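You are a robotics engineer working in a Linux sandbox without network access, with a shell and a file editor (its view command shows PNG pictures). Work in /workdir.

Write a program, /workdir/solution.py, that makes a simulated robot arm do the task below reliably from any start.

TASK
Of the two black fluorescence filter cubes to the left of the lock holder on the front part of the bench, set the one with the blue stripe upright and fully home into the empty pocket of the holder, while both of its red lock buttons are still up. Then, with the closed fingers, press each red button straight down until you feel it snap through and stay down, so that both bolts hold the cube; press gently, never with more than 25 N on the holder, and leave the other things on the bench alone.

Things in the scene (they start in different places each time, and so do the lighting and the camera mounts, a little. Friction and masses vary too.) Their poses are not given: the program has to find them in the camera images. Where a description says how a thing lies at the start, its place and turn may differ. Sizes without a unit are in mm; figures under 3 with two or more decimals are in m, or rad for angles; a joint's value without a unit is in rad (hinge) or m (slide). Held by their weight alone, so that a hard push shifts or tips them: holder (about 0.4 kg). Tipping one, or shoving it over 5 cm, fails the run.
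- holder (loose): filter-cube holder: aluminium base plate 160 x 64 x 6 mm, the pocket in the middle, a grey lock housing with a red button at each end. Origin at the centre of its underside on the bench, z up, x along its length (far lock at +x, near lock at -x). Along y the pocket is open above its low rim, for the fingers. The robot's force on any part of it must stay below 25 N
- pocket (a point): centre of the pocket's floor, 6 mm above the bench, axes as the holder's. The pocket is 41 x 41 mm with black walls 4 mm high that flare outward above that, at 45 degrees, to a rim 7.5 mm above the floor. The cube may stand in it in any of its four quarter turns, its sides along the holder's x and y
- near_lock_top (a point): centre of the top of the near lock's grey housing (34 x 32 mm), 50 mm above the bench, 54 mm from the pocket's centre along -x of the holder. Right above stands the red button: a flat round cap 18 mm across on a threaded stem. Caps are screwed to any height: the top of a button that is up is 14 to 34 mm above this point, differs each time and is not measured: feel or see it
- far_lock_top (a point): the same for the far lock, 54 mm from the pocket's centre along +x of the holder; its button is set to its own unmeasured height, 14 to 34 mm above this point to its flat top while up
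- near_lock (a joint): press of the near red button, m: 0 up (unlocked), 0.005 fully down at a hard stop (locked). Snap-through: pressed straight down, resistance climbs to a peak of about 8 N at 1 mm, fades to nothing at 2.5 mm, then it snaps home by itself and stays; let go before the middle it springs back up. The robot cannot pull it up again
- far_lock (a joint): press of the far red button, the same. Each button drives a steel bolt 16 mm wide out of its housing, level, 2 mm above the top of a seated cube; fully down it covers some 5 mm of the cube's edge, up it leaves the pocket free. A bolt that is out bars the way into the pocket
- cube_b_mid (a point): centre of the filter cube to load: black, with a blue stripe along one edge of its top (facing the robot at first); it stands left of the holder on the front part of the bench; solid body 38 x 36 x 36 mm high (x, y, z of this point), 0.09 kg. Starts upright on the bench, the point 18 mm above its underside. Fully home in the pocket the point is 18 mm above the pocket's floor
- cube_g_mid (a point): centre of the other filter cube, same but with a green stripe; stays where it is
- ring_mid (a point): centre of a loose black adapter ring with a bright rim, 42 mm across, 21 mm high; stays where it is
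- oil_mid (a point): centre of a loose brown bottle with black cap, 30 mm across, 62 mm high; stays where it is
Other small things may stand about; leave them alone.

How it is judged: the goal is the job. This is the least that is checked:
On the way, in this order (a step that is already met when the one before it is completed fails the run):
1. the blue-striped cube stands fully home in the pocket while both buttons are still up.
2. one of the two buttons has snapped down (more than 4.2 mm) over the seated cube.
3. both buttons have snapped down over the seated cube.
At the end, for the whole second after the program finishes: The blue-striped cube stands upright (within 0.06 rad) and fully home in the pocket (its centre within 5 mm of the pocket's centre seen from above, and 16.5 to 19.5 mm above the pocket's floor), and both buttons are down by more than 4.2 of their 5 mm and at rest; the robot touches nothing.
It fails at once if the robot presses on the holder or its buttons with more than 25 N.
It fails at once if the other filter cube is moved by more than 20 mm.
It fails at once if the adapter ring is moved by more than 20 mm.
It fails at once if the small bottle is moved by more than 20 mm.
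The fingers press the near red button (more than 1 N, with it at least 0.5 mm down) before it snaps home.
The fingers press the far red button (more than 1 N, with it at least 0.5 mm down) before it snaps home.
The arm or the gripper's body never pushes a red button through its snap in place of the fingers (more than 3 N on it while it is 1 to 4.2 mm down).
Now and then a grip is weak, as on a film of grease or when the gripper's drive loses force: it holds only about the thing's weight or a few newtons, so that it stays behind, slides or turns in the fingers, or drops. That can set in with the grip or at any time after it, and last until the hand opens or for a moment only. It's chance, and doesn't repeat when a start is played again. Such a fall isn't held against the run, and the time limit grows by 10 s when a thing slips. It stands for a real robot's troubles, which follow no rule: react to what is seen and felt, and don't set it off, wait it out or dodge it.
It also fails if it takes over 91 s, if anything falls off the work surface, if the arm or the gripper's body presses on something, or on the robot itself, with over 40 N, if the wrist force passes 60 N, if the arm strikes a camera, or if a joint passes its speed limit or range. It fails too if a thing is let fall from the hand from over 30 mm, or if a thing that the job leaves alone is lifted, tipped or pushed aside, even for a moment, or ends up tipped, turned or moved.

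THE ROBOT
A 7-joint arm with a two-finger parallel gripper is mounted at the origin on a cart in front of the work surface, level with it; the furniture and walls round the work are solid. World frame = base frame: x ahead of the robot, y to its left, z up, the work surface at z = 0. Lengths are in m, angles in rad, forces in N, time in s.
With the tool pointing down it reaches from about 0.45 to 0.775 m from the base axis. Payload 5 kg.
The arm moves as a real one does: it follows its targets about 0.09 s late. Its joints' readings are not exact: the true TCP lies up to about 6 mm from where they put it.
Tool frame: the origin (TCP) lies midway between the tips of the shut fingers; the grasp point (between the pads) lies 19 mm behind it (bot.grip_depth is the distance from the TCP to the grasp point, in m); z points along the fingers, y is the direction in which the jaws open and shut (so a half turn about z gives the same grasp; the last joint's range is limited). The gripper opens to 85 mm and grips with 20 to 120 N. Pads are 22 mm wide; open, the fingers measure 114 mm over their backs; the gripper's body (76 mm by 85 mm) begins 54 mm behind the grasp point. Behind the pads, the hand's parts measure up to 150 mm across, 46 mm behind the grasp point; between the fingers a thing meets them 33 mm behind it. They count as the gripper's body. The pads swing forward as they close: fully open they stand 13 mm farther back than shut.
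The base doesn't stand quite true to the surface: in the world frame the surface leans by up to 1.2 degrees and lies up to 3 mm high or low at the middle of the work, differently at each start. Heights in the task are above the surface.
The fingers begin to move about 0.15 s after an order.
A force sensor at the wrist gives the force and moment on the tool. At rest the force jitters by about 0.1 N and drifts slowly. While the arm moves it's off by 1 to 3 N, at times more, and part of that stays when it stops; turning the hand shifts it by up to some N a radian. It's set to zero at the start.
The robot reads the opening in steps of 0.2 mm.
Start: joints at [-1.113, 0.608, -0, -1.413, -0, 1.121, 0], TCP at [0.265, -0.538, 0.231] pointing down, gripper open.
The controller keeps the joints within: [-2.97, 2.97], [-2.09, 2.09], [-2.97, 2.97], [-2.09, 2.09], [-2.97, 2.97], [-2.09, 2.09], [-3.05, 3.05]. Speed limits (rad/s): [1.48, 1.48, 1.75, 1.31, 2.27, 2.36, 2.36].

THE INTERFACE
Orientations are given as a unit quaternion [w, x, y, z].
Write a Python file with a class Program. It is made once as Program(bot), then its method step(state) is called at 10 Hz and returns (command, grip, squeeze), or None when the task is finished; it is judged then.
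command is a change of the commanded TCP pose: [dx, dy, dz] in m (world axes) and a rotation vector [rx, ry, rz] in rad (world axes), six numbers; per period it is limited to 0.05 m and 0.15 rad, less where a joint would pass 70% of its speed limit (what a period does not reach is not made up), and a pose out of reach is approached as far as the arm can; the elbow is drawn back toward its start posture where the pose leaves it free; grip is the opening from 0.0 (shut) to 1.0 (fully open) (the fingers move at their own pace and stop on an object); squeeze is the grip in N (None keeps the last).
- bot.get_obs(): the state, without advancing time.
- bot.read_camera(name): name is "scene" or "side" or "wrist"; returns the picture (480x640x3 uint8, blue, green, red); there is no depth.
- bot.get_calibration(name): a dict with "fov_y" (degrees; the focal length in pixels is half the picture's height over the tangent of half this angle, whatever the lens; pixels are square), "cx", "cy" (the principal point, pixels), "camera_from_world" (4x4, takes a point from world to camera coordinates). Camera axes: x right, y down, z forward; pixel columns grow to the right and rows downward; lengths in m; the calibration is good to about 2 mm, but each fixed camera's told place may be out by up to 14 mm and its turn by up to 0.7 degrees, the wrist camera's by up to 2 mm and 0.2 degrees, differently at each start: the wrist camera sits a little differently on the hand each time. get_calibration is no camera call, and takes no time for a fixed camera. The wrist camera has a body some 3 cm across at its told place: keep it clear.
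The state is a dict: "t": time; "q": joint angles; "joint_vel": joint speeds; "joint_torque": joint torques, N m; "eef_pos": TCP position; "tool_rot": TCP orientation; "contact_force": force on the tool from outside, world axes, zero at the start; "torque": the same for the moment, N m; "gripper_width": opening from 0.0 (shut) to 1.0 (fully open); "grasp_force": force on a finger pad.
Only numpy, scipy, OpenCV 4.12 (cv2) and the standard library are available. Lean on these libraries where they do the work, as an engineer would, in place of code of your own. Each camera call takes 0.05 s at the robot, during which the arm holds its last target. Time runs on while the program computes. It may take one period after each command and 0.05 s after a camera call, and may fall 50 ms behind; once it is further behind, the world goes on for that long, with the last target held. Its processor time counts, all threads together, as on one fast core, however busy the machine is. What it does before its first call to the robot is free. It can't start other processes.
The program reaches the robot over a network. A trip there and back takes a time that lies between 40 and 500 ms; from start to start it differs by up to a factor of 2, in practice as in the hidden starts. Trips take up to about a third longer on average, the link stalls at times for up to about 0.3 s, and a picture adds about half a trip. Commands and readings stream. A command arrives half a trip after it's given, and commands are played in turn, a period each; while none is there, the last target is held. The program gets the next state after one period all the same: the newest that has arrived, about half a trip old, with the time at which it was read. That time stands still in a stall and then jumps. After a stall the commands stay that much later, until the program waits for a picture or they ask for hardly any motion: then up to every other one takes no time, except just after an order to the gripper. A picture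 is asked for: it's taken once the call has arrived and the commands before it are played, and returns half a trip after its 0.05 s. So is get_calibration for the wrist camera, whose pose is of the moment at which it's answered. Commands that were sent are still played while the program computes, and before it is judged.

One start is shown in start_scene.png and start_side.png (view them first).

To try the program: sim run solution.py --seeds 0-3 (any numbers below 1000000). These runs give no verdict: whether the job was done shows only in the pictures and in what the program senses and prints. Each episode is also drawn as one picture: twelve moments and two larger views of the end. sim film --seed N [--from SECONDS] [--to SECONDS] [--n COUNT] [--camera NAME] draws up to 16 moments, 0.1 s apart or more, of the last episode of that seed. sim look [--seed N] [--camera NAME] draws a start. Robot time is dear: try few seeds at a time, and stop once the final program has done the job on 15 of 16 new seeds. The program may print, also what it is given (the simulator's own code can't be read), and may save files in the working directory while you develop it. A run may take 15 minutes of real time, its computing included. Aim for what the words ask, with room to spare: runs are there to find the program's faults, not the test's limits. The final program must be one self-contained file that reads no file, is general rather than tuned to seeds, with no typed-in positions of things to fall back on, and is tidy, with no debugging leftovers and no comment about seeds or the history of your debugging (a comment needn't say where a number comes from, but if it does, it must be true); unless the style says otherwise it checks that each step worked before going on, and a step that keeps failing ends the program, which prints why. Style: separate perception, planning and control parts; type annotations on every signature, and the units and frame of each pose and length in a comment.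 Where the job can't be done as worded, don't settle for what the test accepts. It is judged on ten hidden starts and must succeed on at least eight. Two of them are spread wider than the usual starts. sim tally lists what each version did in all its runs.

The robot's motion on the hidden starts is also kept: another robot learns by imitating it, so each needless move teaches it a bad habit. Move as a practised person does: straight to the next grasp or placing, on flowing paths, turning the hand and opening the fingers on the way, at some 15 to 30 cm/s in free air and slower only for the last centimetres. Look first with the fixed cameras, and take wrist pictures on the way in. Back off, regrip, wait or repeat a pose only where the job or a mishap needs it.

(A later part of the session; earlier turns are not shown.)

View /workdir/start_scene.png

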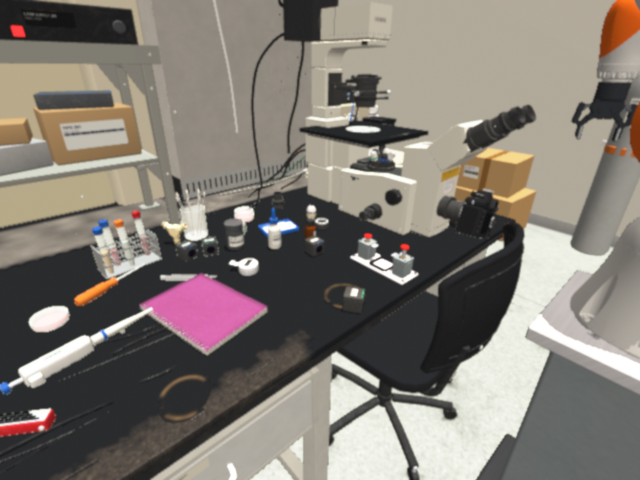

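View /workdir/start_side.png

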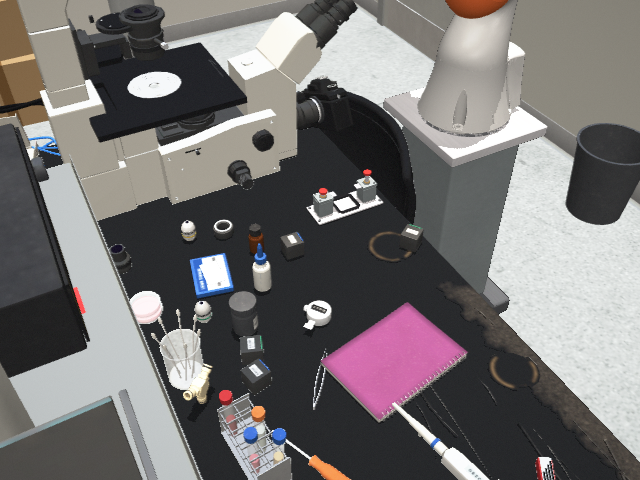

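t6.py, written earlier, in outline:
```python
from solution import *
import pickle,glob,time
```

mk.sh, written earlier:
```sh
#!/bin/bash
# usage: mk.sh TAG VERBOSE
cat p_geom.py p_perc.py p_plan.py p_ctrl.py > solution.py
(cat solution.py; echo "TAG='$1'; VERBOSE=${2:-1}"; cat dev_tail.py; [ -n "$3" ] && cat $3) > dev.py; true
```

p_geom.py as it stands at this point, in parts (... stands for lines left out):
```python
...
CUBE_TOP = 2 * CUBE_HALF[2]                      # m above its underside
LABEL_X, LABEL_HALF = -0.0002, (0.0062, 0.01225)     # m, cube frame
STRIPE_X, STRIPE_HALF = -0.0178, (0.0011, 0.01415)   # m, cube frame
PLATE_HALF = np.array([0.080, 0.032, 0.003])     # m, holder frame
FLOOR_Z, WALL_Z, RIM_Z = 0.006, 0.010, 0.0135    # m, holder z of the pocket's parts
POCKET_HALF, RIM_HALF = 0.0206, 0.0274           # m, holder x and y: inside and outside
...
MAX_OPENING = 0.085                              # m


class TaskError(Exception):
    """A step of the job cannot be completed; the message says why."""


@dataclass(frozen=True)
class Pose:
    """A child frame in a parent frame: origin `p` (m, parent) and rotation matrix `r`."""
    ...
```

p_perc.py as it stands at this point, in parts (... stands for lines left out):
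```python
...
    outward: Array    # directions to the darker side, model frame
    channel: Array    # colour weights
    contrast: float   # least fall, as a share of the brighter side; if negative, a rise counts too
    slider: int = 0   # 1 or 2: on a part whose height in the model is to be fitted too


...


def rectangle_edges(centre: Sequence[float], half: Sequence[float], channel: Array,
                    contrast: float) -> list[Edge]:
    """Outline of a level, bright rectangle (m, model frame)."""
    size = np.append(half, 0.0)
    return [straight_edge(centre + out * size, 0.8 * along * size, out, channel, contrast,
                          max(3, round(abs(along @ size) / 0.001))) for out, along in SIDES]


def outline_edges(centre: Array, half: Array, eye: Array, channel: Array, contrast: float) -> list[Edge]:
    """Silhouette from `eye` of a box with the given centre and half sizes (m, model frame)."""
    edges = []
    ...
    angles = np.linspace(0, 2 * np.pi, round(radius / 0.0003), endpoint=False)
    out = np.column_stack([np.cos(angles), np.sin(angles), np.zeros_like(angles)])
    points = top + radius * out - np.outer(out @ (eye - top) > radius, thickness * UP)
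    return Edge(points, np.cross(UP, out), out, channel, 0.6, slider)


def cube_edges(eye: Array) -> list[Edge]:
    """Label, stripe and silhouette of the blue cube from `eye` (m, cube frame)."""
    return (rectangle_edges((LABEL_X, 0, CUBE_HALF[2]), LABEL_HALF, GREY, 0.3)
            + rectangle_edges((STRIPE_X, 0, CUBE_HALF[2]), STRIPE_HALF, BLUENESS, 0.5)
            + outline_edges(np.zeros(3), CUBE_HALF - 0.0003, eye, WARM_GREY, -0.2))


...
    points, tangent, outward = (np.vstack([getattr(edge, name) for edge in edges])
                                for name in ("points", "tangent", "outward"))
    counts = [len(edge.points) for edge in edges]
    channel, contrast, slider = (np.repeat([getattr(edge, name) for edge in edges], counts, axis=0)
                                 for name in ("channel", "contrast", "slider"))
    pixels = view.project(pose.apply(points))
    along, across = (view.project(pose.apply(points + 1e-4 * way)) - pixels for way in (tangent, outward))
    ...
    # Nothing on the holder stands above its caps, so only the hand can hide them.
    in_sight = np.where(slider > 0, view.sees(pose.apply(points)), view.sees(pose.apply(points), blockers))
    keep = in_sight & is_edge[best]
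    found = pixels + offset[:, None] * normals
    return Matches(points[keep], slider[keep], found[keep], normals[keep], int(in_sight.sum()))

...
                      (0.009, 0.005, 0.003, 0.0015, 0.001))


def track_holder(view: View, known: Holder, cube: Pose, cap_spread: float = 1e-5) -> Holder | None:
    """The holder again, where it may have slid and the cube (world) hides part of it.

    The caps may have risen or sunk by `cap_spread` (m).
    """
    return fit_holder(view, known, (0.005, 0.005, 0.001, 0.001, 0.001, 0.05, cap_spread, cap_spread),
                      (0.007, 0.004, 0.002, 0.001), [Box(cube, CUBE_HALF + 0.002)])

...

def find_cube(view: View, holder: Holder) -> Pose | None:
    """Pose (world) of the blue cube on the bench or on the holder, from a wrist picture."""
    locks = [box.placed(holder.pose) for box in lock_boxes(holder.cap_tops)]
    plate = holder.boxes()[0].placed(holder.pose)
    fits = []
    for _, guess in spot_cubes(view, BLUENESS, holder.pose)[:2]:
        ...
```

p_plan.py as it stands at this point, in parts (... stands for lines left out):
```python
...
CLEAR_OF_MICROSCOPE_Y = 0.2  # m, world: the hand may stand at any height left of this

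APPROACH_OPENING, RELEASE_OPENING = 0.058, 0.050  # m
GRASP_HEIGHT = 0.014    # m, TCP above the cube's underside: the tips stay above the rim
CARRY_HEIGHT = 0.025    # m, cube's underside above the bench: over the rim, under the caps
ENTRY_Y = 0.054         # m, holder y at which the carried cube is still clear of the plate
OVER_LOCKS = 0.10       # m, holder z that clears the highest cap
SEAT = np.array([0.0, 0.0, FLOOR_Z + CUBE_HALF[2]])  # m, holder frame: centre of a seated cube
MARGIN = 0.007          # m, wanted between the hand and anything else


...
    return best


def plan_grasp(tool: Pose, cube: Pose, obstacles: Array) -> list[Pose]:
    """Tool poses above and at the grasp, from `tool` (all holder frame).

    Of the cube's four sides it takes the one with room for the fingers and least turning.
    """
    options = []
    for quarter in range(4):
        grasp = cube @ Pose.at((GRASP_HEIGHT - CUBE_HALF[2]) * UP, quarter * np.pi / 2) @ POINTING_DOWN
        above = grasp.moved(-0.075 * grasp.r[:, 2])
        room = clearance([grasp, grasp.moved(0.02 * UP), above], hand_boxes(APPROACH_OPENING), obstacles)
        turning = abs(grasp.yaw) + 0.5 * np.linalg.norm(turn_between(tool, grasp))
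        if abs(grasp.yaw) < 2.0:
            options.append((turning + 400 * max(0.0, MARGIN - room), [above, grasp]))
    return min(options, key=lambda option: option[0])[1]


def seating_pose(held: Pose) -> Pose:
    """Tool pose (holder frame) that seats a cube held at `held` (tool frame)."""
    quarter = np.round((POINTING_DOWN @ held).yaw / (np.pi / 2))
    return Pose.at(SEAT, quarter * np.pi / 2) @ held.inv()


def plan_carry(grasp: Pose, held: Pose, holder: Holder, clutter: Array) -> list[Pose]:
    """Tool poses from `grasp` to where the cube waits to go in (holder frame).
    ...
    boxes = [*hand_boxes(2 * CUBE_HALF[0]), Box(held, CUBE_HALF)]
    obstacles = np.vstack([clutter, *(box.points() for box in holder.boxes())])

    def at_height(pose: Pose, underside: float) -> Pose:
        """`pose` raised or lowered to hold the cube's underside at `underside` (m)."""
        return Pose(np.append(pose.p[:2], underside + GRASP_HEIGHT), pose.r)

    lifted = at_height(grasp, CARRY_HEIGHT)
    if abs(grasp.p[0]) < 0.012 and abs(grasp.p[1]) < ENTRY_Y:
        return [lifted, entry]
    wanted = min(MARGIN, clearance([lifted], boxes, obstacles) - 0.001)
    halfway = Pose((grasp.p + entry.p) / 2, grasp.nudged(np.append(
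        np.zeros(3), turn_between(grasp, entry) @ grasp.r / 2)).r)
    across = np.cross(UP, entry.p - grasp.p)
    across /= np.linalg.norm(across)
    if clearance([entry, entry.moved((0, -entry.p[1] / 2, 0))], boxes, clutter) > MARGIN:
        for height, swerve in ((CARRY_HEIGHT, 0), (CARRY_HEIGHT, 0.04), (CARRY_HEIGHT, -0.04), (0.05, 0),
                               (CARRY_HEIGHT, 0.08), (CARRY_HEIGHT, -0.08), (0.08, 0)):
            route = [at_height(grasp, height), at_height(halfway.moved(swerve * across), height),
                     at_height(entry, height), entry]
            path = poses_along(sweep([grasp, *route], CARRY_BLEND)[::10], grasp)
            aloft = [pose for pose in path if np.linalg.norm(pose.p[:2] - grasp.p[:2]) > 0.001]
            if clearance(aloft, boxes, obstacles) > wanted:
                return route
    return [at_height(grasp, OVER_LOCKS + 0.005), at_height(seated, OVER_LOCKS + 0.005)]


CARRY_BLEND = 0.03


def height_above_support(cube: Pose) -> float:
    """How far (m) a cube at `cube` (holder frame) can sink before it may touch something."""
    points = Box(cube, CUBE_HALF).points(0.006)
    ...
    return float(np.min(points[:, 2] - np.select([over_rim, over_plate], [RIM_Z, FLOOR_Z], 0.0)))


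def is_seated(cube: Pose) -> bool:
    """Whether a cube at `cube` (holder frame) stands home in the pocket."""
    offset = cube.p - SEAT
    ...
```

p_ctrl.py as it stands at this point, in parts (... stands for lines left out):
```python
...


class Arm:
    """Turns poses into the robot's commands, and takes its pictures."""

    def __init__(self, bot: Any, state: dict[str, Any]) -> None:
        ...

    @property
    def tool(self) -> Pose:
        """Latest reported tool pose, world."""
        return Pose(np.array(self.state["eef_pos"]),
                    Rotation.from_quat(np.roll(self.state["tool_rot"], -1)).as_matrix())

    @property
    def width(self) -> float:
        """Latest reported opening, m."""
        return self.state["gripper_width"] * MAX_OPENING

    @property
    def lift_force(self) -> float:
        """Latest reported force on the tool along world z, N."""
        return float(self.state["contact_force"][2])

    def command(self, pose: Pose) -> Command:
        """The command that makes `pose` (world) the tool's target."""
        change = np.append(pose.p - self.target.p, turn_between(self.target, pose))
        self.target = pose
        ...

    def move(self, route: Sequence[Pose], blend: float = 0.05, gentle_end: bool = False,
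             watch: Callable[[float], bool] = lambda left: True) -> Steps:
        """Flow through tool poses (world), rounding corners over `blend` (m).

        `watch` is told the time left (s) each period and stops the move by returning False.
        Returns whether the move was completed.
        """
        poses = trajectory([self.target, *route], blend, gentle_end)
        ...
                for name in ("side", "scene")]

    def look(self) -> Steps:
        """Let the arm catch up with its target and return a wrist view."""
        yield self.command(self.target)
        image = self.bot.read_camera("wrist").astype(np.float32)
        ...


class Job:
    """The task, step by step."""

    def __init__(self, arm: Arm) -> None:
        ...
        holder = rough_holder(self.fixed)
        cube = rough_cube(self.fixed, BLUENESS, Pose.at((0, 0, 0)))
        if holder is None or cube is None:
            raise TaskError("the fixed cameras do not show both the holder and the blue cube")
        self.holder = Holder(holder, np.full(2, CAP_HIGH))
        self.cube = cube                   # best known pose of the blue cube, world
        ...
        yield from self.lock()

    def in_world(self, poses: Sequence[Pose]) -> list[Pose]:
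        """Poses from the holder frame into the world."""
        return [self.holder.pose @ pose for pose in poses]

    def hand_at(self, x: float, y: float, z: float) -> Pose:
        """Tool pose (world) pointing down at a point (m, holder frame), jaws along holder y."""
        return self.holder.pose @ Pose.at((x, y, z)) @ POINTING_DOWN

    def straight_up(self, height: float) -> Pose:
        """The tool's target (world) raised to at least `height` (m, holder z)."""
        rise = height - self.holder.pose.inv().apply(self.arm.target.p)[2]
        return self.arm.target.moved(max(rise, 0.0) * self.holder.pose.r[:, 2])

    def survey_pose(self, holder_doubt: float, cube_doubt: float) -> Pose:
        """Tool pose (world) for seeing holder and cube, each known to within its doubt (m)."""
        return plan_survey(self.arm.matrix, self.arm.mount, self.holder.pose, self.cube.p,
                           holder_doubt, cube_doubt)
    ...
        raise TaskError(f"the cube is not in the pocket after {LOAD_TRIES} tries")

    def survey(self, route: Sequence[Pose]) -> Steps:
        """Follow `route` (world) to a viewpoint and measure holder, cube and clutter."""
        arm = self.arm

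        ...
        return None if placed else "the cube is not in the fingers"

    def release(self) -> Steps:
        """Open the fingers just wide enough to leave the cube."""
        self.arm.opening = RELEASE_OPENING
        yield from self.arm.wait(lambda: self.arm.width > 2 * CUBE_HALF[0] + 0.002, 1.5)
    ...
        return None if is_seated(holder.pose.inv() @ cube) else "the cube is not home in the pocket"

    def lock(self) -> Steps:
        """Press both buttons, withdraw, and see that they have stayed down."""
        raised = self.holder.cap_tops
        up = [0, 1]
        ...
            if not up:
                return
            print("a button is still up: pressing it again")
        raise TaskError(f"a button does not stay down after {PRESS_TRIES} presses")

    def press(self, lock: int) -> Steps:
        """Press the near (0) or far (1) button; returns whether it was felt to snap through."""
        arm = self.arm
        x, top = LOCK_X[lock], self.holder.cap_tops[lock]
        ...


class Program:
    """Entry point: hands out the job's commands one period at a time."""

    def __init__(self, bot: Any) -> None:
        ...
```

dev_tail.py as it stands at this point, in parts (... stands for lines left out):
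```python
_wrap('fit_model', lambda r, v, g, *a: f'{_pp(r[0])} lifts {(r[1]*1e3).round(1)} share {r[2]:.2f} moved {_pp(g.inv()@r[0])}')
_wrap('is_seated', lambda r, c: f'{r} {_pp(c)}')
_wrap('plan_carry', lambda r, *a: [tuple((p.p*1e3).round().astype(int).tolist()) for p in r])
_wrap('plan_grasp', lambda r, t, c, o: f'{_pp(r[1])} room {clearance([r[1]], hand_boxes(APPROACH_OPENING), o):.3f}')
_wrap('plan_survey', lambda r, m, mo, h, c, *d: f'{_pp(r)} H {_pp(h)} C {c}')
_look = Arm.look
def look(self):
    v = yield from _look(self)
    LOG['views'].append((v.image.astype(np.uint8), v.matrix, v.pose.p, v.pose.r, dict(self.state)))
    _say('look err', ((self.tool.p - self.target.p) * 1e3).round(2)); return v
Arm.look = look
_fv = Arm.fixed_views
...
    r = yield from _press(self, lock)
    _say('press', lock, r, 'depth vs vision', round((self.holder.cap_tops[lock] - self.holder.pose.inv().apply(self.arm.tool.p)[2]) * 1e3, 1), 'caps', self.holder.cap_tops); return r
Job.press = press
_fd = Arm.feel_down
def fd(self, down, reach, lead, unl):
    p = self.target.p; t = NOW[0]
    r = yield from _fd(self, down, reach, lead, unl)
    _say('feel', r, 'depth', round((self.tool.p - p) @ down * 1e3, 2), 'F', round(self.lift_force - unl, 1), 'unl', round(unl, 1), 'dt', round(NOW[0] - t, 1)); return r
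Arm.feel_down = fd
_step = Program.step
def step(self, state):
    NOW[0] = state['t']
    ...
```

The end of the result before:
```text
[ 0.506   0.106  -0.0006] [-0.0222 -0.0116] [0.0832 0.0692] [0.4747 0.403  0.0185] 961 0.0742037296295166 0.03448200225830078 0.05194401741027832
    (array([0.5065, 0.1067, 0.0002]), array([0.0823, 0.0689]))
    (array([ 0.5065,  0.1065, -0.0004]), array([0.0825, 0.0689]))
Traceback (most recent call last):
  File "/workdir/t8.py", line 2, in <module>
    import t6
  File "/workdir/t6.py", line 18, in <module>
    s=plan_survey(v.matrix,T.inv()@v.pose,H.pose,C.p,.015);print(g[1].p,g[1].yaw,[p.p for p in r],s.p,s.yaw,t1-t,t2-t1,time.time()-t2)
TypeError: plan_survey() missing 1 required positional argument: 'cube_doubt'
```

```bash
cd /workdir; sed -i '/^import t6/d' t8.py; python3 t8.py | tail -24
```

```text
{'lx': 5.84, 'ly': 11.85, 'lcx': 0.13, 'lz': 17.96, 'sx': -17.4, 'shx': 0.96, 'shy': 13.92, 'sz': 18.15, 'inset': 0.39, 'bloomL': 0.62, 'bloomS': 0.26}
seat [0.17, 0.07, 0.35] 54 [-0.3  0.   0.   0.1 -0.2  1.1]
seat [0.19, 0.17, 0.35] 54 [-0.3  0.1 -0.  -0.1 -0.  10.4]
seat [0.18, 0.06, 0.33] 54 [-0.3 -0.   0.   0.1 -0.3  1.2]
bench [0.11, 0.07, 0.3] 48 [-0.2 -0.   0.3 -0.2 -1.8 -2.2]
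held [0.17, 0.05, 0.44] 27 [ 0.4  0.1  0.8  4.6 -4.3 -1.5]
seat [0.15, 0.15, 0.16] 53 [-0.3  0.  -0.   0.   0.   1.8]
seat [0.17, 0.12, 0.26] 47 [-0.3 -0.  -0.  -0.1  0.1  0. ]
seat [0.19, 0.11, 0.19] 54 [-0.3  0.1 -0.   0.   0.1  2.1]
seat [0.18, 0.17, 0.26] 47 [-0.3  0.  -0.  -0.  -0.1  0.8]
bench [0.17, 0.29, 0.26] 33 [-0.3 -0.   0.1  0.1  0.3 -0.8]
held [0.03, 0.11, 0.18] 33 [ 0.4  0.1  0.9  1.2 -4.9 -0.2]
bench [0.12, 0.13, 0.4] 50 [-0.1 -0.   0.4 -0.4 -0.5  4.3]
bench [0.23, 0.1, 0.21] 54 [-0.   0.1  0.8  0.8 -2.   0.8]
held [0.09, 0.3, 0.3] 33 [ 0.4  0.1  1.1  0.7 -5.   0.1]
bench [0.09, 0.08, 0.3] 52 [-0.2  0.1  0.1 -0.1 -0.3  1.9]
bench [0.07, 0.14, 0.16] 50 [-0.2 -0.1  0.5 -0.4  0.   3.9]
held [0.13, 0.15, 0.31] 27 [ 0.3  0.   0.7  1.9 -4.3 -1.4]
held [0.17, 0.16, 0.41] 27 [  0.2  -0.6   1.    6.4 -14.3  -1.8]
held [0.09, 0.14, 0.24] 37 [ 0.4  0.   0.7 -0.2 -4.6  0.1]
held [0.11, 0.17, 0.25] 26 [ 0.3  0.1  0.8  0.5 -4.2 -0. ]
```

```bash
cd /workdir; python3 - <<'E'
s=open('p_geom.py').read()
a=s.index('LABEL_X');b=s.index('PLATE_HALF =')
s=s[:a]+'''LABEL_HALF = (0.00585, 0.01185)                  # m, cube x and y
STRIPE_X, STRIPE_HALF = -0.0175, (0.001, 0.0139)  # m, cube frame
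'''+s[b:]
s=s.replace('''class TaskError(Exception):
    """A step of the job cannot be completed; the message says why."""


''','')
open('p_geom.py','w').write(s)

s=open('p_perc.py').read()
s=s.replace('''    slider: int = 0   # 1 or 2''','''    bloom: float = 0  # pixels by which the bright side spreads outward in pictures
    slider: int = 0   # 1 or 2''').replace('channel, 0.6, slider)','channel, 0.6, slider=slider)')
s=s.replace('''                    contrast: float) -> list[Edge]:
    """Outline of a level''','''                    contrast: float, bloom: float) -> list[Edge]:
    """Outline of a level''')
s=s.replace('''    return [straight_edge(centre + out * size, 0.8 * along * size, out, channel, contrast,
                          max(3, round(abs(along @ size) / 0.001))) for out, along in SIDES]''','''    return [replace(straight_edge(centre + out * size, 0.8 * along * size, out, channel, contrast,
                                  max(3, round(abs(along @ size) / 0.001))), bloom=bloom)
            for out, along in SIDES]''')
s=s.replace('(LABEL_X, 0, CUBE_HALF[2]), LABEL_HALF, GREY, 0.3)','(0, 0, CUBE_HALF[2]), LABEL_HALF, GREY, 0.3, 0.6)').replace('(STRIPE_X, 0, CUBE_HALF[2]), STRIPE_HALF, BLUENESS, 0.5)','(STRIPE_X, 0, CUBE_HALF[2] + 0.0002), STRIPE_HALF, BLUENESS, 0.5, 0.25)').replace('CUBE_HALF - 0.0003','CUBE_HALF - 0.0004')
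s=s.replace('''    channel, contrast, slider = (np.repeat([getattr(edge, name) for edge in edges], counts, axis=0)
                                 for name in ("channel", "contrast", "slider"))''','''    channel, contrast, bloom, slider = (np.repeat([getattr(edge, name) for edge in edges], counts, axis=0)
                                        for name in ("channel", "contrast", "bloom", "slider"))''')
s=s.replace('found = pixels + offset[:, None] * normals','found = pixels + (offset - bloom)[:, None] * normals')
s=s.replace('''    locks = [box.placed(holder.pose) for box in lock_boxes(holder.cap_tops)]
''','''    locks = [box.placed(holder.pose) for box in lock_boxes(holder.cap_tops)]
''')
open('p_perc.py','w').write(s)

s=open('p_plan.py').read()
s=s.replace('''GRASP_HEIGHT = 0.014    # m, TCP above the cube's underside: the tips stay above the rim
CARRY_HEIGHT = 0.025 ''','''GRASP_HEIGHTS = (0.015, 0.020)  # m, TCP above the cube's underside: usual, and beside the rim
CARRY_BLEND = 0.03      # m over which the corners of the carry are rounded
CARRY_HEIGHT = 0.026 ''').replace('ENTRY_Y = 0.054','ENTRY_Y = 0.057').replace('CARRY_BLEND = 0.03\n\n\n','')
a=s.index('def plan_grasp');b=s.index('def seating_pose')
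s=s[:a]+'''def plan_grasp(tool: Pose, cube: Pose, obstacles: Array) -> list[Pose]:
    """Tool poses that lead from `tool` to a grasp of the cube (all holder frame, m).

    Of the cube's four sides it takes the one with room for the fingers and least turning.
    """
    options = []
    for quarter, height in itertools.product(range(4), GRASP_HEIGHTS):
        grasp = cube @ Pose.at((height - CUBE_HALF[2]) * UP, quarter * np.pi / 2) @ POINTING_DOWN
        if abs(grasp.yaw) > 2.0:
            continue
        above = grasp.moved(-0.075 * grasp.r[:, 2])
        room = clearance([grasp, grasp.moved(0.02 * UP), above], hand_boxes(APPROACH_OPENING), obstacles)
        turn = np.linalg.norm(turn_between(tool, grasp))
        cost = abs(grasp.yaw) + 0.5 * turn + 40 * height + 400 * max(0.0, MARGIN - room)
        if tool.p[2] > OVER_LOCKS:
            options.append((cost, [above, grasp]))
        elif turn < 0.2:  # the fingers are still on either side of it
            options.append((cost, [grasp]))
    return min(options, key=lambda option: option[0])[1]


'''+s[b:]
a=s.index('    def at_height');b=s.index('def height_above')
s=s[:a]+'''    def at_height(pose: Pose, underside: float) -> Pose:
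        """`pose` raised or lowered to hold the cube's underside at `underside` (m)."""
        return Pose(np.append(pose.p[:2], underside + CUBE_HALF[2] + held.p[2]), pose.r)

    lifted = at_height(grasp, CARRY_HEIGHT)
    if abs(grasp.p[0]) < 0.012 and abs(grasp.p[1]) < ENTRY_Y + 0.01:  # already in the pocket's lane
        return [lifted, entry]
    if clearance([entry, entry.moved((0, -entry.p[1] / 2, 0))], boxes, clutter) > MARGIN:
        wanted = min(MARGIN, clearance([lifted], boxes, obstacles) - 0.001)
        halfway = Pose((grasp.p + entry.p) / 2, cv2.Rodrigues(turn_between(grasp, entry) / 2)[0] @ grasp.r)
        across = np.cross(UP, entry.p - grasp.p)
        across /= np.linalg.norm(across)
        for height, swerve in ((CARRY_HEIGHT, 0), (CARRY_HEIGHT, 0.04), (CARRY_HEIGHT, -0.04), (0.05, 0),
                               (CARRY_HEIGHT, 0.08), (CARRY_HEIGHT, -0.08), (0.08, 0)):
            route = [at_height(grasp, height), at_height(halfway.moved(swerve * across), height),
                     at_height(entry, height), entry]
            path = poses_along(sweep([grasp, *route], CARRY_BLEND)[::-10], grasp)
            aloft = [pose for pose in path if np.linalg.norm(pose.p[:2] - grasp.p[:2]) > 0.001]
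            if clearance(aloft, boxes, obstacles) > wanted:
                return route
    return [at_height(grasp, OVER_LOCKS), at_height(seated, OVER_LOCKS)]


'''+s[b:]
s=s.replace('''def is_seated''','''def stood_on_bench(cube: Pose) -> Pose | None:
    """Where a cube let go just above `cube` comes to stand, if on the bench (holder frame)."""
    standing = Pose.at(np.append(cube.p[:2], CUBE_HALF[2]), cube.yaw)
    return standing if cube.tilt < 0.3 and height_above_support(standing) > -0.001 else None


def is_seated''')
s=s.replace('MARGIN = 0.007 ','MARGIN = 0.006 ')
open('p_plan.py','w').write(s)
E
cat > p_ctrl.py <<'E'
# ======================================================================================
# Control
# ======================================================================================

Command = tuple[Array, float, float]   # pose change (m, rad; world), opening (0 to 1), grip (N)
Steps = Generator[Command, None, Any]

SQUEEZE = 40.0          # N
TOUCH_FORCE = 3.5       # N upward at the wrist that counts as a touch
PAD_TOUCH_FORCE = 1.0   # N on a pad of the shut fingers that counts as a touch
STOP_FORCE = 14.0       # N upward, more than a button resists before its hard stop
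# How far the target may run ahead of the reported TCP while feeling for a touch.
SEAT_LEAD = 0.00045     # m: against a rigid part the arm pushes some 35 N per mm
PRESS_LEAD = 0.0016     # m: too short to pass a button's force peak unnoticed
SEAT_STANDOFF, CAP_STANDOFF = 0.0015, 0.004  # m short of the expected touch: feeling starts
PRESS_DEPTH = 0.003     # m beyond the first touch: past the snap, short of the hard stop
LOAD_TRIES, VIEW_TRIES, GRIP_TRIES, PRESS_TRIES = 4, 3, 3, 3


class Mishap(Exception):
    """A step went wrong in a way that a fresh look and another try can mend."""


class TaskError(Exception):
    """The job cannot be completed; the message says why."""


class Arm:
    """Turns poses into the robot's commands, and takes its pictures."""

    def __init__(self, bot: Any, state: dict[str, Any]) -> None:
        self.bot = bot
        self.state = state
        self.target = self.tool        # commanded tool pose, world
        self.opening = MAX_OPENING     # commanded, m
        self.matrix, camera = pinhole(bot.get_calibration("wrist"))
        self.mount = self.tool.inv() @ camera  # wrist camera, tool frame

    @property
    def tool(self) -> Pose:
        """Latest reported tool pose, world."""
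        return Pose(np.array(self.state["eef_pos"]),
                    Rotation.from_quat(np.roll(self.state["tool_rot"], -1)).as_matrix())

    @property
    def width(self) -> float:
        """Latest reported opening, m."""
        return self.state["gripper_width"] * MAX_OPENING

    @property
    def lift_force(self) -> float:
        """Latest reported force on the tool along world z, N."""
        return float(self.state["contact_force"][2])

    def command(self, pose: Pose) -> Command:
        """The command that makes `pose` (world) the tool's target."""
        change = np.append(pose.p - self.target.p, turn_between(self.target, pose))
        self.target = pose
        return change, self.opening / MAX_OPENING, SQUEEZE

    def move(self, route: Sequence[Pose], blend: float = 0.05, gentle_end: bool = False,
             each_period: Callable[[float], None] = lambda left: None) -> Steps:
        """Flow through tool poses (world), rounding corners over `blend` (m).

        `each_period` is called with the time left (s) before every command.
        """
        poses = trajectory([self.target, *route], blend, gentle_end)
        for index, pose in enumerate(poses):
            each_period((len(poses) - index) * PERIOD)
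            yield self.command(pose)

    def wait(self, done: Callable[[], bool], timeout: float) -> Steps:
        """Hold the target until `done`, for at most `timeout` (s)."""
        for _ in range(round(timeout / PERIOD)):
            if done():
                return
            yield self.command(self.target)

    def feel(self, way: Array, reach: float, lead: float, touching: Callable[[], bool]) -> Steps:
        """Creep along `way` (unit, world) for up to `reach` (m); returns whether it touched.

        The target never runs more than `lead` (m) ahead of the reported TCP, which bounds
        the force however late the readings are.
        """
        start = self.target
        for _ in range(100):
            depth = (self.tool.p - start.p) @ way
            if depth > -0.003 and touching():
                return True
            if depth > reach - 0.0002:
                break
            aimed = (self.target.p - start.p) @ way
            yield self.command(start.moved(way * np.clip(min(depth + lead, aimed + lead / 2), aimed, reach)))
        return False

    def fixed_views(self) -> list[View]:
        """Pictures from the two fixed cameras."""
        return [View(self.bot.read_camera(name).astype(np.float32), *pinhole(self.bot.get_calibration(name)))
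                for name in ("side", "scene")]

    def look(self) -> Steps:
        """Let the arm catch up with its target and return a wrist view."""
        yield from self.wait(lambda: False, 2 * PERIOD)
        image = self.bot.read_camera("wrist").astype(np.float32)
        self.state = self.bot.get_obs()
        if np.linalg.norm(self.tool.p - self.target.p) > 0.002:  # the target was out of reach
            self.target = self.tool
        hand = tuple(box.placed(self.tool) for box in finger_boxes(self.width))
        return View(image, self.matrix, self.tool @ self.mount, hand)


class Job:
    """The task, step by step."""

    def __init__(self, arm: Arm) -> None:
        self.arm = arm
        self.fixed = arm.fixed_views()
        holder = rough_holder(self.fixed)
        cube = rough_cube(self.fixed, BLUENESS, Pose.at((0, 0, 0)))
        if holder is None or cube is None:
            raise TaskError("the fixed cameras do not show both the holder and the blue cube")
        self.holder = Holder(holder, np.full(2, CAP_HIGH))
        self.cube = cube                     # best known pose of the blue cube, world
        self.held = Pose.at((0, 0, 0))       # the cube in the tool frame, once it is gripped
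        self.clutter = np.empty((0, 3))      # points on things to leave alone; m, world
        self.touches: dict[int, float] = {}  # by button: TCP height at its first touch; m, holder z

    def run(self) -> Steps:
        yield from self.load_cube()
        yield from self.lock()
        print("Done: the cube is home and both buttons are down.")

    def in_holder(self, pose: Pose) -> Pose:
        """A pose from the world into the holder frame."""
        return self.holder.pose.inv() @ pose

    def in_world(self, poses: Sequence[Pose]) -> list[Pose]:
        """Poses from the holder frame into the world."""
        return [self.holder.pose @ pose for pose in poses]

    def hand_at(self, x: float, y: float, z: float) -> Pose:
        """Tool pose (world) pointing down at a point (m, holder frame), jaws along holder y."""
        return self.holder.pose @ Pose.at((x, y, z)) @ POINTING_DOWN

    def straight_up(self, height: float) -> Pose:
        """The tool's target (world) raised to at least `height` (m, holder z)."""
        rise = height - self.in_holder(self.arm.target).p[2]
        return self.arm.target.moved(max(rise, 0.0) * self.holder.pose.r[:, 2])

    def survey_pose(self, holder_doubt: float, cube_doubt: float) -> Pose:
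        """Tool pose (world) for seeing holder and cube, each known to within its doubt (m)."""
        return plan_survey(self.arm.matrix, self.arm.mount, self.holder.pose, self.cube.p,
                           holder_doubt, cube_doubt)

    # ---- Loading the cube

    def load_cube(self) -> Steps:
        """Get the cube home in the pocket, starting afresh after a mishap."""
        route = plan_pass(self.survey_pose(0.015, 0.025))
        for _ in range(LOAD_TRIES):
            yield from self.survey(route)
            if is_seated(self.in_holder(self.cube)):
                return
            try:
                yield from self.fetch()
                yield from self.insert()
                yield from self.check_seat()
                return
            except Mishap as mishap:
                print(f"{mishap}: looking again.")
            if self.in_holder(self.arm.target).p[2] < CAP_HIGH or self.arm.width > CUBE_HALF[1]:
                yield from self.release()
            route = [self.straight_up(OVER_LOCKS + 0.02), self.survey_pose(0.01, 0.04)]
        raise TaskError(f"the cube is not home in the pocket after {LOAD_TRIES} tries")

    def survey(self, route: Sequence[Pose]) -> Steps:
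        """Follow `route` (world) to a viewpoint and measure holder, cube and clutter."""
        arm = self.arm

        def open_when_clear(left: float) -> None:
            if arm.target.p[2] > OVER_LOCKS:
                arm.opening = APPROACH_OPENING

        for _ in range(VIEW_TRIES):
            yield from arm.move(route, 0.18, each_period=open_when_clear)
            view = yield from arm.look()
            holder = find_holder(view)
            self.holder = holder or self.holder
            cube = find_cube(view, self.holder)
            if holder and cube:
                self.cube = cube
                self.clutter = holder.pose.apply(find_clutter(view, self.fixed, holder, cube))
                return
            self.cube = cube or rough_cube(arm.fixed_views(), BLUENESS, self.holder.pose) or self.cube
            route = [self.survey_pose(0.005 if holder else 0.04, 0.005 if cube else 0.05)]
        raise TaskError(f"the wrist camera does not show the {'blue cube upright' if holder else 'holder'}")

    def check_held(self, left: float = 0.0) -> None:
        """Follow the cube in the fingers; a mishap if their opening says that it is gone."""
        if abs(self.arm.width - CUBE_HALF[:2].sum()) > 0.006:
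            raise Mishap("The cube is not in the fingers")
        self.cube = self.arm.tool @ self.held

    def fetch(self) -> Steps:
        """Bring the cube to the pocket's entry, and measure how it sits in the fingers."""
        arm = self.arm

        def close_on_arrival(left: float) -> None:
            if left < 1.5 * PERIOD:
                arm.opening = 0.0

        for _ in range(GRIP_TRIES):
            clutter = self.holder.pose.inv().apply(self.clutter)
            obstacles = np.vstack([clutter, *(box.points() for box in self.holder.boxes())])
            approach = plan_grasp(self.in_holder(arm.target), self.in_holder(self.cube), obstacles)
            yield from arm.move(self.in_world(approach), 0.1, True, close_on_arrival)
            arm.opening = 0.0
            grasp = arm.target
            self.held = grasp.inv() @ self.cube
            carry = self.in_world(plan_carry(approach[-1], self.held, self.holder, clutter))
            yield from arm.wait(lambda: arm.width < 2 * CUBE_HALF[0] + 0.002, 2.0)
            yield from arm.move(carry, CARRY_BLEND, each_period=self.check_held)

            view = yield from arm.look()
            self.check_held()
            cube = find_held_cube(view, self.cube, self.holder)
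            firm = False
            if cube is not None:
                held = arm.tool.inv() @ cube
                # The jaws centre the cube along tool y; a shift across that is a slip.
                firm = np.hypot(*(held.p - self.held.p)[::2]) < 0.004 and (self.held.inv() @ held).tilt < 0.1
                self.cube, self.held = cube, held
                self.holder = track_holder(view, self.holder, cube) or self.holder
            if firm:
                return
            if self.in_holder(self.cube).p[2] > CAP_HIGH:  # over the locks: back to where it stood
                back = [carry[0], grasp.moved(CARRY_HEIGHT * UP)]
                yield from arm.move(back, CARRY_BLEND, each_period=self.check_held)
            if cube is None:
                raise Mishap("The cube has slipped out of place in the fingers")
            print("The cube has slipped in the fingers: setting it down for a new grip.")
            yield from self.set_down()
        raise Mishap("The cube keeps slipping")

    def set_down(self) -> Steps:
        """Lower the held cube to just above what is under it and let go."""
        cube = self.in_holder(self.arm.target @ self.held)
        sink = max(height_above_support(cube) - 0.003, 0.0)
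        yield from self.arm.move([self.arm.target.moved(-sink * UP)], gentle_end=True)
        standing = stood_on_bench(cube)
        if standing is None:
            raise Mishap("The cube may not be standing on the bench")
        yield from self.release()
        self.cube = self.holder.pose @ standing

    def insert(self) -> Steps:
        """Take the held cube over the pocket, lower it until it touches, and let go."""
        arm = self.arm
        unloaded = arm.lift_force
        seated = seating_pose(self.held)
        rise = max(self.in_holder(arm.target).p[2] - seated.p[2], CARRY_HEIGHT - FLOOR_Z)
        way_in = self.in_world([seated.moved(rise * UP), seated.moved(SEAT_STANDOFF * UP)])
        yield from arm.move(way_in, 0.01, True, self.check_held)
        yield from arm.feel(-self.holder.pose.r[:, 2], SEAT_STANDOFF + 0.0015, SEAT_LEAD,
                            lambda: arm.lift_force - unloaded > TOUCH_FORCE)
        self.check_held()
        yield from self.release()

    def release(self) -> Steps:
        """Open the fingers just wide enough to leave the cube."""
        self.arm.opening = RELEASE_OPENING
        yield from self.arm.wait(lambda: self.arm.width > 2 * CUBE_HALF[0] + 0.002, 1.5)

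    def shut_when_clear(self, left: float) -> None:
        """Shut the fingers as soon as they are above a seated cube."""
        if self.in_holder(self.arm.target).p[2] > FLOOR_Z + CUBE_TOP + 0.008:
            self.arm.opening = 0.0

    def check_seat(self) -> Steps:
        """Go to the near button and see from there whether the cube is home."""
        height = self.holder.cap_tops[0] + 0.028
        yield from self.arm.move([self.straight_up(height), self.hand_at(LOCK_X[0], 0, height)], 0.035,
                                 each_period=self.shut_when_clear)
        view = yield from self.arm.look()
        holder = track_holder(view, self.holder, self.cube, (0.002, 1e-5))
        cube = find_cube(view, holder) if holder else None
        if cube is None:
            raise Mishap("The cube cannot be made out in the pocket")
        self.holder, self.cube = holder, cube
        if not is_seated(self.in_holder(cube)):
            raise Mishap("The cube is not home in the pocket")

    # ---- Locking

    def lock(self) -> Steps:
        """Press both buttons, withdraw, and see that they have stayed down."""
        up = [0, 1]
        for _ in range(PRESS_TRIES):
            unsure = []
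            for button in up:
                if not (yield from self.press(button)):
                    unsure.append(button)
            yield from self.arm.move([self.straight_up(self.holder.cap_tops.max() + 0.03),
                                      self.hand_at(-0.03, 0.04, 0.16)])
            view = yield from self.arm.look()
            seen = track_holder(view, self.holder, self.cube, (BUTTON_TRAVEL, BUTTON_TRAVEL))
            up = unsure
            if seen is not None:
                sunk = self.holder.cap_tops - seen.cap_tops
                self.holder = replace(self.holder, pose=seen.pose)
                up = [i for i in (0, 1) if sunk[i] < BUTTON_TRAVEL * (0.6 if i in unsure else 0.2)]
            if not up:
                return
            print("A button is still up: pressing it again.")
        raise TaskError(f"a button does not stay down after {PRESS_TRIES} presses")

    def press(self, button: int) -> Steps:
        """Press the near (0) or far (1) button; returns whether it was felt to snap through."""
        arm = self.arm
        x, tops, down = LOCK_X[button], self.holder.cap_tops, -self.holder.pose.r[:, 2]
        # Earlier touches tell how far the felt heights lie from the seen ones.
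        misses = [touch - tops[i] for i, touch in self.touches.items()]
        top = self.touches.get(button, tops[button] + (misses[0] if misses else 0.0))
        route = [self.hand_at(x, 0, top + CAP_STANDOFF)]
        if np.linalg.norm((route[0].p - arm.target.p)[:2]) > CAP_RADIUS:
            route[:0] = [self.straight_up(tops.max() + 0.022), self.hand_at(x, 0, tops.max() + 0.022)]
        unloaded = arm.lift_force
        yield from arm.move(route, 0.03, True, self.shut_when_clear)

        def touching() -> bool:
            return arm.state["grasp_force"] > PAD_TOUCH_FORCE or arm.lift_force - unloaded > TOUCH_FORCE + 1.5

        # A button that was touched before may be down by now, and its hard stop is rigid.
        reach = CAP_STANDOFF + (0.0015 if button in self.touches else 0.006)
        if not (yield from arm.feel(down, reach, PRESS_LEAD, touching)):
            return False
        self.touches.setdefault(button, self.in_holder(arm.tool).p[2])
        bottom = arm.tool.p + PRESS_DEPTH * down
        peak = 0.0
        for _ in range(25):
            force = arm.lift_force - unloaded
            peak = max(peak, force)
            if force > STOP_FORCE:
                break
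            if peak - force > TOUCH_FORCE and not touching() and (bottom - arm.tool.p) @ down < 0.0006:
                return True
            yield arm.command(arm.target.moved(down * np.clip((bottom - arm.target.p) @ down, 0, 0.001)))
        return False


class Program:
    """Entry point: hands out the job's commands one period at a time."""

    def __init__(self, bot: Any) -> None:
        cv2.setNumThreads(1)
        self.bot = bot
        self.arm: Arm | None = None
        self.steps: Iterator[Command] = iter(())

    def step(self, state: dict[str, Any]) -> Command | None:
        try:
            if self.arm is None:
                self.arm = Arm(self.bot, state)
                self.steps = Job(self.arm).run()
            self.arm.state = state
            return next(self.steps, None)
        except TaskError as error:
            print(f"Stopped: {error}.")
            return None
E
python3 - <<'E'
s=open('p_perc.py').read()
s=s.replace('''cube: Pose, cap_spread: float = 1e-5) -> Holder | None:''','''cube: Pose,
                 cap_spread: tuple[float, float] = (1e-5, 1e-5)) -> Holder | None:''').replace('0.05, cap_spread, cap_spread)','0.05, *cap_spread)').replace('The caps may have risen or sunk by','The near and the far cap may be higher or lower by')
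open('p_perc.py','w').write(s)
s=open('dev_tail.py').read()
a=s.index('_fd = ');b=s.index('_step =')
s=s[:a]+'''_fd = Arm.feel
def fd(self, down, reach, lead, tch):
    p = self.target.p; t = NOW[0]
    r = yield from _fd(self, down, reach, lead, tch)
    _say('feel', r, 'depth', round((self.tool.p - p) @ down * 1e3, 2), 'F', round(self.lift_force, 1), 'dt', round(NOW[0] - t, 1)); return r
Arm.feel = fd
'''+s[b:]
s=s.replace('r[1])} room {clearance([r[1]]','r[-1])} room {clearance([r[-1]]').replace("    _say('look err', ((self.tool.p - self.target.p) * 1e3).round(2)); return v","    e=np.linalg.norm(self.tool.p - self.target.p)\n    if e>2e-4: _say('look err', e)\n    return v")
open('dev_tail.py','w').write(s)
E
./mk.sh c; sim run dev.py --seeds 4-7
```

```text
seed 4: ran (19.98 s, 0.12 s of it while the program computed)
  peaks (forces smoothed over 0.04 s; joint_speed as a share of its limit): {'wrist_N': 8.02, 'joint_speed': 0.52}
  printed:
    Done: the cube is home and both buttons are down.
    d/r_c_1798.pkl
    0.0 plan_survey [592.2 270.3 235. ] yaw -0.300 tilt 3.142 H [589.2 202.3   0. ] yaw -0.235 tilt 0.000 C [0.5952 0.3983 0.018 ]
    4.7 fit_model [583.4 206.1   6.7] yaw -0.297 tilt 0.006 lifts [7.7 1.3] share 0.90 moved [2.4 2.7 6.7] yaw -0.017 tilt 0.006
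    4.7 fit_model [592.1 396.9  24.7] yaw -0.010 tilt 0.007 lifts [] share 0.66 moved [-0.1  1.3 -0.3] yaw 0.077 tilt 0.001
    4.7 fit_model [715.4 328.   24.2] yaw -2.601 tilt 0.006 lifts [] share 0.00 moved [0. 0. 0.] yaw -0.000 tilt 0.000
    4.7 is_seated False [-47.6 185.   17.7] yaw 0.287 tilt 0.001
    4.7 plan_grasp [-47.7 185.   14.7] yaw 0.287 tilt 3.141 room 0.030
    6.7 plan_carry [(-48, 185, 41), (-24, 121, 41), (0, 57, 41), (0, 57, 41)]
    8.5 fit_model [601.4 260.2  50.7] yaw -0.296 tilt 0.014 lifts [] share 0.87 moved [ 1.2  0.  -0. ] yaw 0.001 tilt 0.009
    8.5 fit_model [584.4 206.6   6.9] yaw -0.298 tilt 0.006 lifts [0. 0.] share 0.73 moved [0.8 0.7 0.1] yaw -0.001 tilt 0.000
    10.9 feel True depth 1.36 F 2.4 dt 1.3
    12.6 fit_model [583.6 206.2   6.5] yaw -0.298 tilt 0.006 lifts [-0.3  0. ] share 0.80 moved [-0.6 -0.6 -0.4] yaw -0.000 tilt 0.000
    12.6 fit_model [583.8 206.3  30.2] yaw -0.298 tilt 0.007 lifts [] share 0.84 moved [ 0.6  0.1 -0.3] yaw 0.000 tilt 0.001
    12.6 fit_model [583.8 206.3  30.2] yaw -0.298 tilt 0.009 lifts [] share 0.85 moved [ 0.  -0.4 -4.3] yaw 0.000 tilt 0.004
    12.6 is_seated True [-0.   0.2 23.7] yaw 0.000 tilt 0.001
    14.2 feel True depth 2.3 F 5.5 dt 0.8
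    14.6 press 0 True depth vs vision 1.1 caps [0.0814 0.0753]
    16.8 feel True depth 3.3 F 5.3 dt 1.0
    17.2 press 1 True depth vs vision 0.5 caps [0.0814 0.0753]
    18.4 fit_model [583.4 206.2   6.4] yaw -0.297 tilt 0.006 lifts [-4.4 -4.5] share 0.86 moved [-0.2 -0.  -0.1] yaw 0.001 tilt 0.000
seed 5: ran (31.85 s, 0.13 s of it while the program computed)
  peaks (forces smoothed over 0.04 s; joint_speed as a share of its limit): {'wrist_N': 9.15, 'joint_speed': 0.63}
  printed:
    A button is still up: pressing it again.
    A button is still up: pressing it again.
    A button is still up: pressing it again.
    Stopped: a button does not stay down after 3 presses.
    d/r_c_1799.pkl
    0.0 plan_survey [617.8 247.2 285. ] yaw 0.300 tilt 3.142 H [654.2 149.5   0. ] yaw -0.196 tilt 0.000 C [0.5413 0.4448 0.018 ]
    4.9 fit_model [648.2 139.8   0.6] yaw -0.157 tilt 0.022 lifts [-4.9  7.2] share 0.78 moved [-1.1  1.4  0.6] yaw 0.053 tilt 0.022
    4.9 fit_model [541.  442.9  24.8] yaw -0.915 tilt 0.021 lifts [] share 0.66 moved [ 0.  -1.5 -0. ] yaw -0.060 tilt 0.002
    4.9 is_seated False [-153.3  283.1   18. ] yaw -0.758 tilt 0.002
    4.9 plan_grasp [-153.3  283.1   15. ] yaw 0.813 tilt 3.140 room 0.007
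    7.2 plan_carry [(-153, 283, 95), (-77, 170, 95), (0, 57, 95), (0, 57, 41)]
    10.3 fit_model [657.8 194.4  44.9] yaw -1.719 tilt 0.029 lifts [] share 0.89 moved [ 0.5  0.9 -0.9] yaw 0.009 tilt 0.008
    10.3 fit_model [649.2 140.3   0.7] yaw -0.159 tilt 0.022 lifts [0. 0.] share 0.73 moved [1.  0.7 0. ] yaw -0.002 tilt 0.000
    13.2 feel True depth 1.6 F 3.1 dt 1.7
    14.9 fit_model [648.8 139.8   0.7] yaw -0.159 tilt 0.022 lifts [-4.8  0. ] share 0.76 moved [-0.3 -0.6  0. ] yaw -0.000 tilt 0.000
    14.9 fit_model [648.6 139.4  24.2] yaw -1.724 tilt 0.019 lifts [] share 0.78 moved [ 0.6 -1.1 -0.5] yaw -0.029 tilt 0.003
    14.9 fit_model [648.9 140.   24.7] yaw -1.722 tilt 0.051 lifts [] share 0.79 moved [ 0.4 -1.5 -4. ] yaw -0.027 tilt 0.029
    14.9 is_seated True [-0.1  0.1 23.5] yaw -1.565 tilt 0.003
    16.2 feel True depth -0.24 F 7.3 dt 0.3
    16.7 press 0 True depth vs vision -1.5 caps [0.0643 0.0812]
    20.3 feel True depth 8.04 F 5.6 dt 2.3
    20.7 press 1 True depth vs vision 2.4 caps [0.0643 0.0812]
    21.9 fit_model [648.5 139.8   0.4] yaw -0.158 tilt 0.022 lifts [-0.9 -6.2] share 0.81 moved [-0.3 -0.  -0.3] yaw 0.001 tilt 0.000
    24.9 feel False depth 5.4 F -0.5 dt 1.7
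    24.9 press 0 False depth vs vision -2.8 caps [0.0643 0.0812]
    26.0 fit_model [648.5 139.8   0.4] yaw -0.158 tilt 0.022 lifts [-0.9 -6.2] share 0.80 moved [-0.1 -0.  -0. ] yaw -0.000 tilt 0.000
    29.0 feel False depth 5.41 F -0.1 dt 1.7
    29.0 press 0 False depth vs vision -2.8 caps [0.0643 0.0812]
    30.1 fit_model [648.4 139.8   0.4] yaw -0.158 tilt 0.022 lifts [-0.9 -6.2] share 0.79 moved [-0.  0. -0.] yaw -0.000 tilt 0.000
seed 6: ran (21.08 s, 0.16 s of it while the program computed)
  peaks (forces smoothed over 0.04 s; joint_speed as a share of its limit): {'wrist_N': 12.68, 'joint_speed': 0.52}
  printed:
    Done: the cube is home and both buttons are down.
    d/r_c_1797.pkl
    0.0 plan_survey [491.3 259.8 235. ] yaw 0.300 tilt 3.142 H [522.  198.2   0. ] yaw -0.088 tilt 0.000 C [0.4406 0.3614 0.018 ]
    4.8 fit_model [515.8 179.7   8.4] yaw -0.092 tilt 0.013 lifts [-8.  -6.8] share 0.81 moved [-1.  -0.1  8.4] yaw 0.001 tilt 0.013
    4.8 fit_model [435.1 351.3  28.3] yaw 0.059 tilt 0.013 lifts [] share 0.77 moved [ 0.1 -1.1  0. ] yaw -0.058 tilt 0.001
    4.8 is_seated False [-96.4 163.5  18. ] yaw 0.151 tilt 0.001
    4.8 plan_grasp [-96.4 163.5  15. ] yaw 0.151 tilt 3.141 room 0.030
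    6.7 plan_carry [(-96, 163, 41), (-48, 110, 41), (0, 57, 41), (0, 57, 41)]
    8.5 fit_model [522.4 235.6  53.1] yaw -0.092 tilt 0.022 lifts [] share 0.87 moved [ 0.9 -0.5  0.4] yaw 0.000 tilt 0.011
    8.5 fit_model [516.5 180.5   8.6] yaw -0.095 tilt 0.013 lifts [ 0. -0.] share 0.68 moved [0.6 0.9 0.3] yaw -0.002 tilt 0.000
    10.8 feel True depth 0.9 F 3.9 dt 1.1
    12.3 fit_model [516.  180.3   8.2] yaw -0.094 tilt 0.013 lifts [-3.8  0. ] share 0.76 moved [-0.5 -0.3 -0.4] yaw 0.001 tilt 0.000
    12.3 fit_model [516.3 179.9  32.4] yaw -0.093 tilt 0.013 lifts [] share 0.81 moved [0.6 1.3 0.2] yaw 0.071 tilt 0.004
    12.3 fit_model [516.2 179.5  31.9] yaw -0.094 tilt 0.016 lifts [] share 0.76 moved [ 0.1  0.2 -4.3] yaw 0.069 tilt 0.021
    12.3 is_seated True [ 0.  -0.2 24.2] yaw 0.001 tilt 0.004
    14.1 feel True depth 2.02 F 4.6 dt 0.8
    14.5 press 0 True depth vs vision 0.8 caps [0.0622 0.0672]
    17.7 feel True depth 7.35 F 3.5 dt 2.0
    18.2 press 1 True depth vs vision 4.2 caps [0.0622 0.0672]
    19.4 fit_model [515.7 180.3   8.1] yaw -0.093 tilt 0.013 lifts [-1.2 -4.5] share 0.86 moved [-0.3 -0.  -0.2] yaw 0.001 tilt 0.000
seed 7: ran (22.44 s, 0.15 s of it while the program computed)
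  peaks (forces smoothed over 0.04 s; joint_speed as a share of its limit): {'wrist_N': 12.17, 'joint_speed': 0.61}
  printed:
    Done: the cube is home and both buttons are down.
    d/r_c_1800.pkl
    0.0 plan_survey [544.6 375.1 285. ] yaw -0.300 tilt 3.142 H [500.2 285.7   0. ] yaw -0.244 tilt 0.000 C [0.609  0.3646 0.018 ]
    5.0 fit_model [503.6 282.6   5.9] yaw -0.197 tilt 0.021 lifts [-7.   2.8] share 0.85 moved [0.  1.8 5.9] yaw 0.032 tilt 0.021
    5.0 fit_model [612.5 362.5  25.2] yaw 0.357 tilt 0.019 lifts [] share 0.82 moved [-0.3 -1.3 -1.3] yaw -0.074 tilt 0.003
    5.0 is_seated False [ 91.3 100.1  16.6] yaw 0.554 tilt 0.003
    5.0 plan_grasp [ 91.3 100.1  13.6] yaw 0.554 tilt 3.139 room 0.023
    7.2 plan_carry [(91, 100, 115), (0, 0, 115)]
    9.4 fit_model [504.2 280.6 125.4] yaw -0.196 tilt 0.028 lifts [] share 0.85 moved [1.9 0.6 1.5] yaw 0.002 tilt 0.007
    9.4 fit_model [504.3 282.9   6. ] yaw -0.196 tilt 0.020 lifts [-0. -0.] share 0.75 moved [0.6 0.5 0.1] yaw 0.002 tilt 0.002
    12.3 feel True depth 1.73 F 3.5 dt 1.7
    14.0 fit_model [504.2 282.8   5.3] yaw -0.197 tilt 0.020 lifts [-3.7  0. ] share 0.73 moved [-0.1 -0.2 -0.6] yaw -0.002 tilt 0.000
    14.0 fit_model [503.6 282.1  29.2] yaw -0.199 tilt 0.025 lifts [] share 0.82 moved [ 0.6 -0.7 -0.1] yaw -0.071 tilt 0.004
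    14.0 fit_model [503.6 282.1  28.9] yaw -0.199 tilt 0.030 lifts [] share 0.85 moved [-0.  -1.1 -4.4] yaw -0.071 tilt 0.010
    14.0 is_seated True [-0.3 -0.3 23.9] yaw -0.001 tilt 0.004
    15.6 feel True depth 1.76 F 3.2 dt 0.7
    16.0 press 0 True depth vs vision 0.6 caps [0.0633 0.0768]
    19.2 feel True depth 8.11 F 5.7 dt 1.9
    19.6 press 1 True depth vs vision 4.7 caps [0.0633 0.0768]
    20.8 fit_model [503.8 282.7   5.2] yaw -0.197 tilt 0.021 lifts [-1.8 -6.3] share 0.84 moved [-0.4 -0.2 -0.1] yaw 0.000 tilt 0.000
seed 4 drawn, picture: /workdir/pics/film_18_4.png
seed 5 drawn, picture: /workdir/pics/film_18_5.png
seed 6 drawn, picture: /workdir/pics/film_18_6.png
seed 7 drawn, picture: /workdir/pics/film_18_7.png
4 run
```

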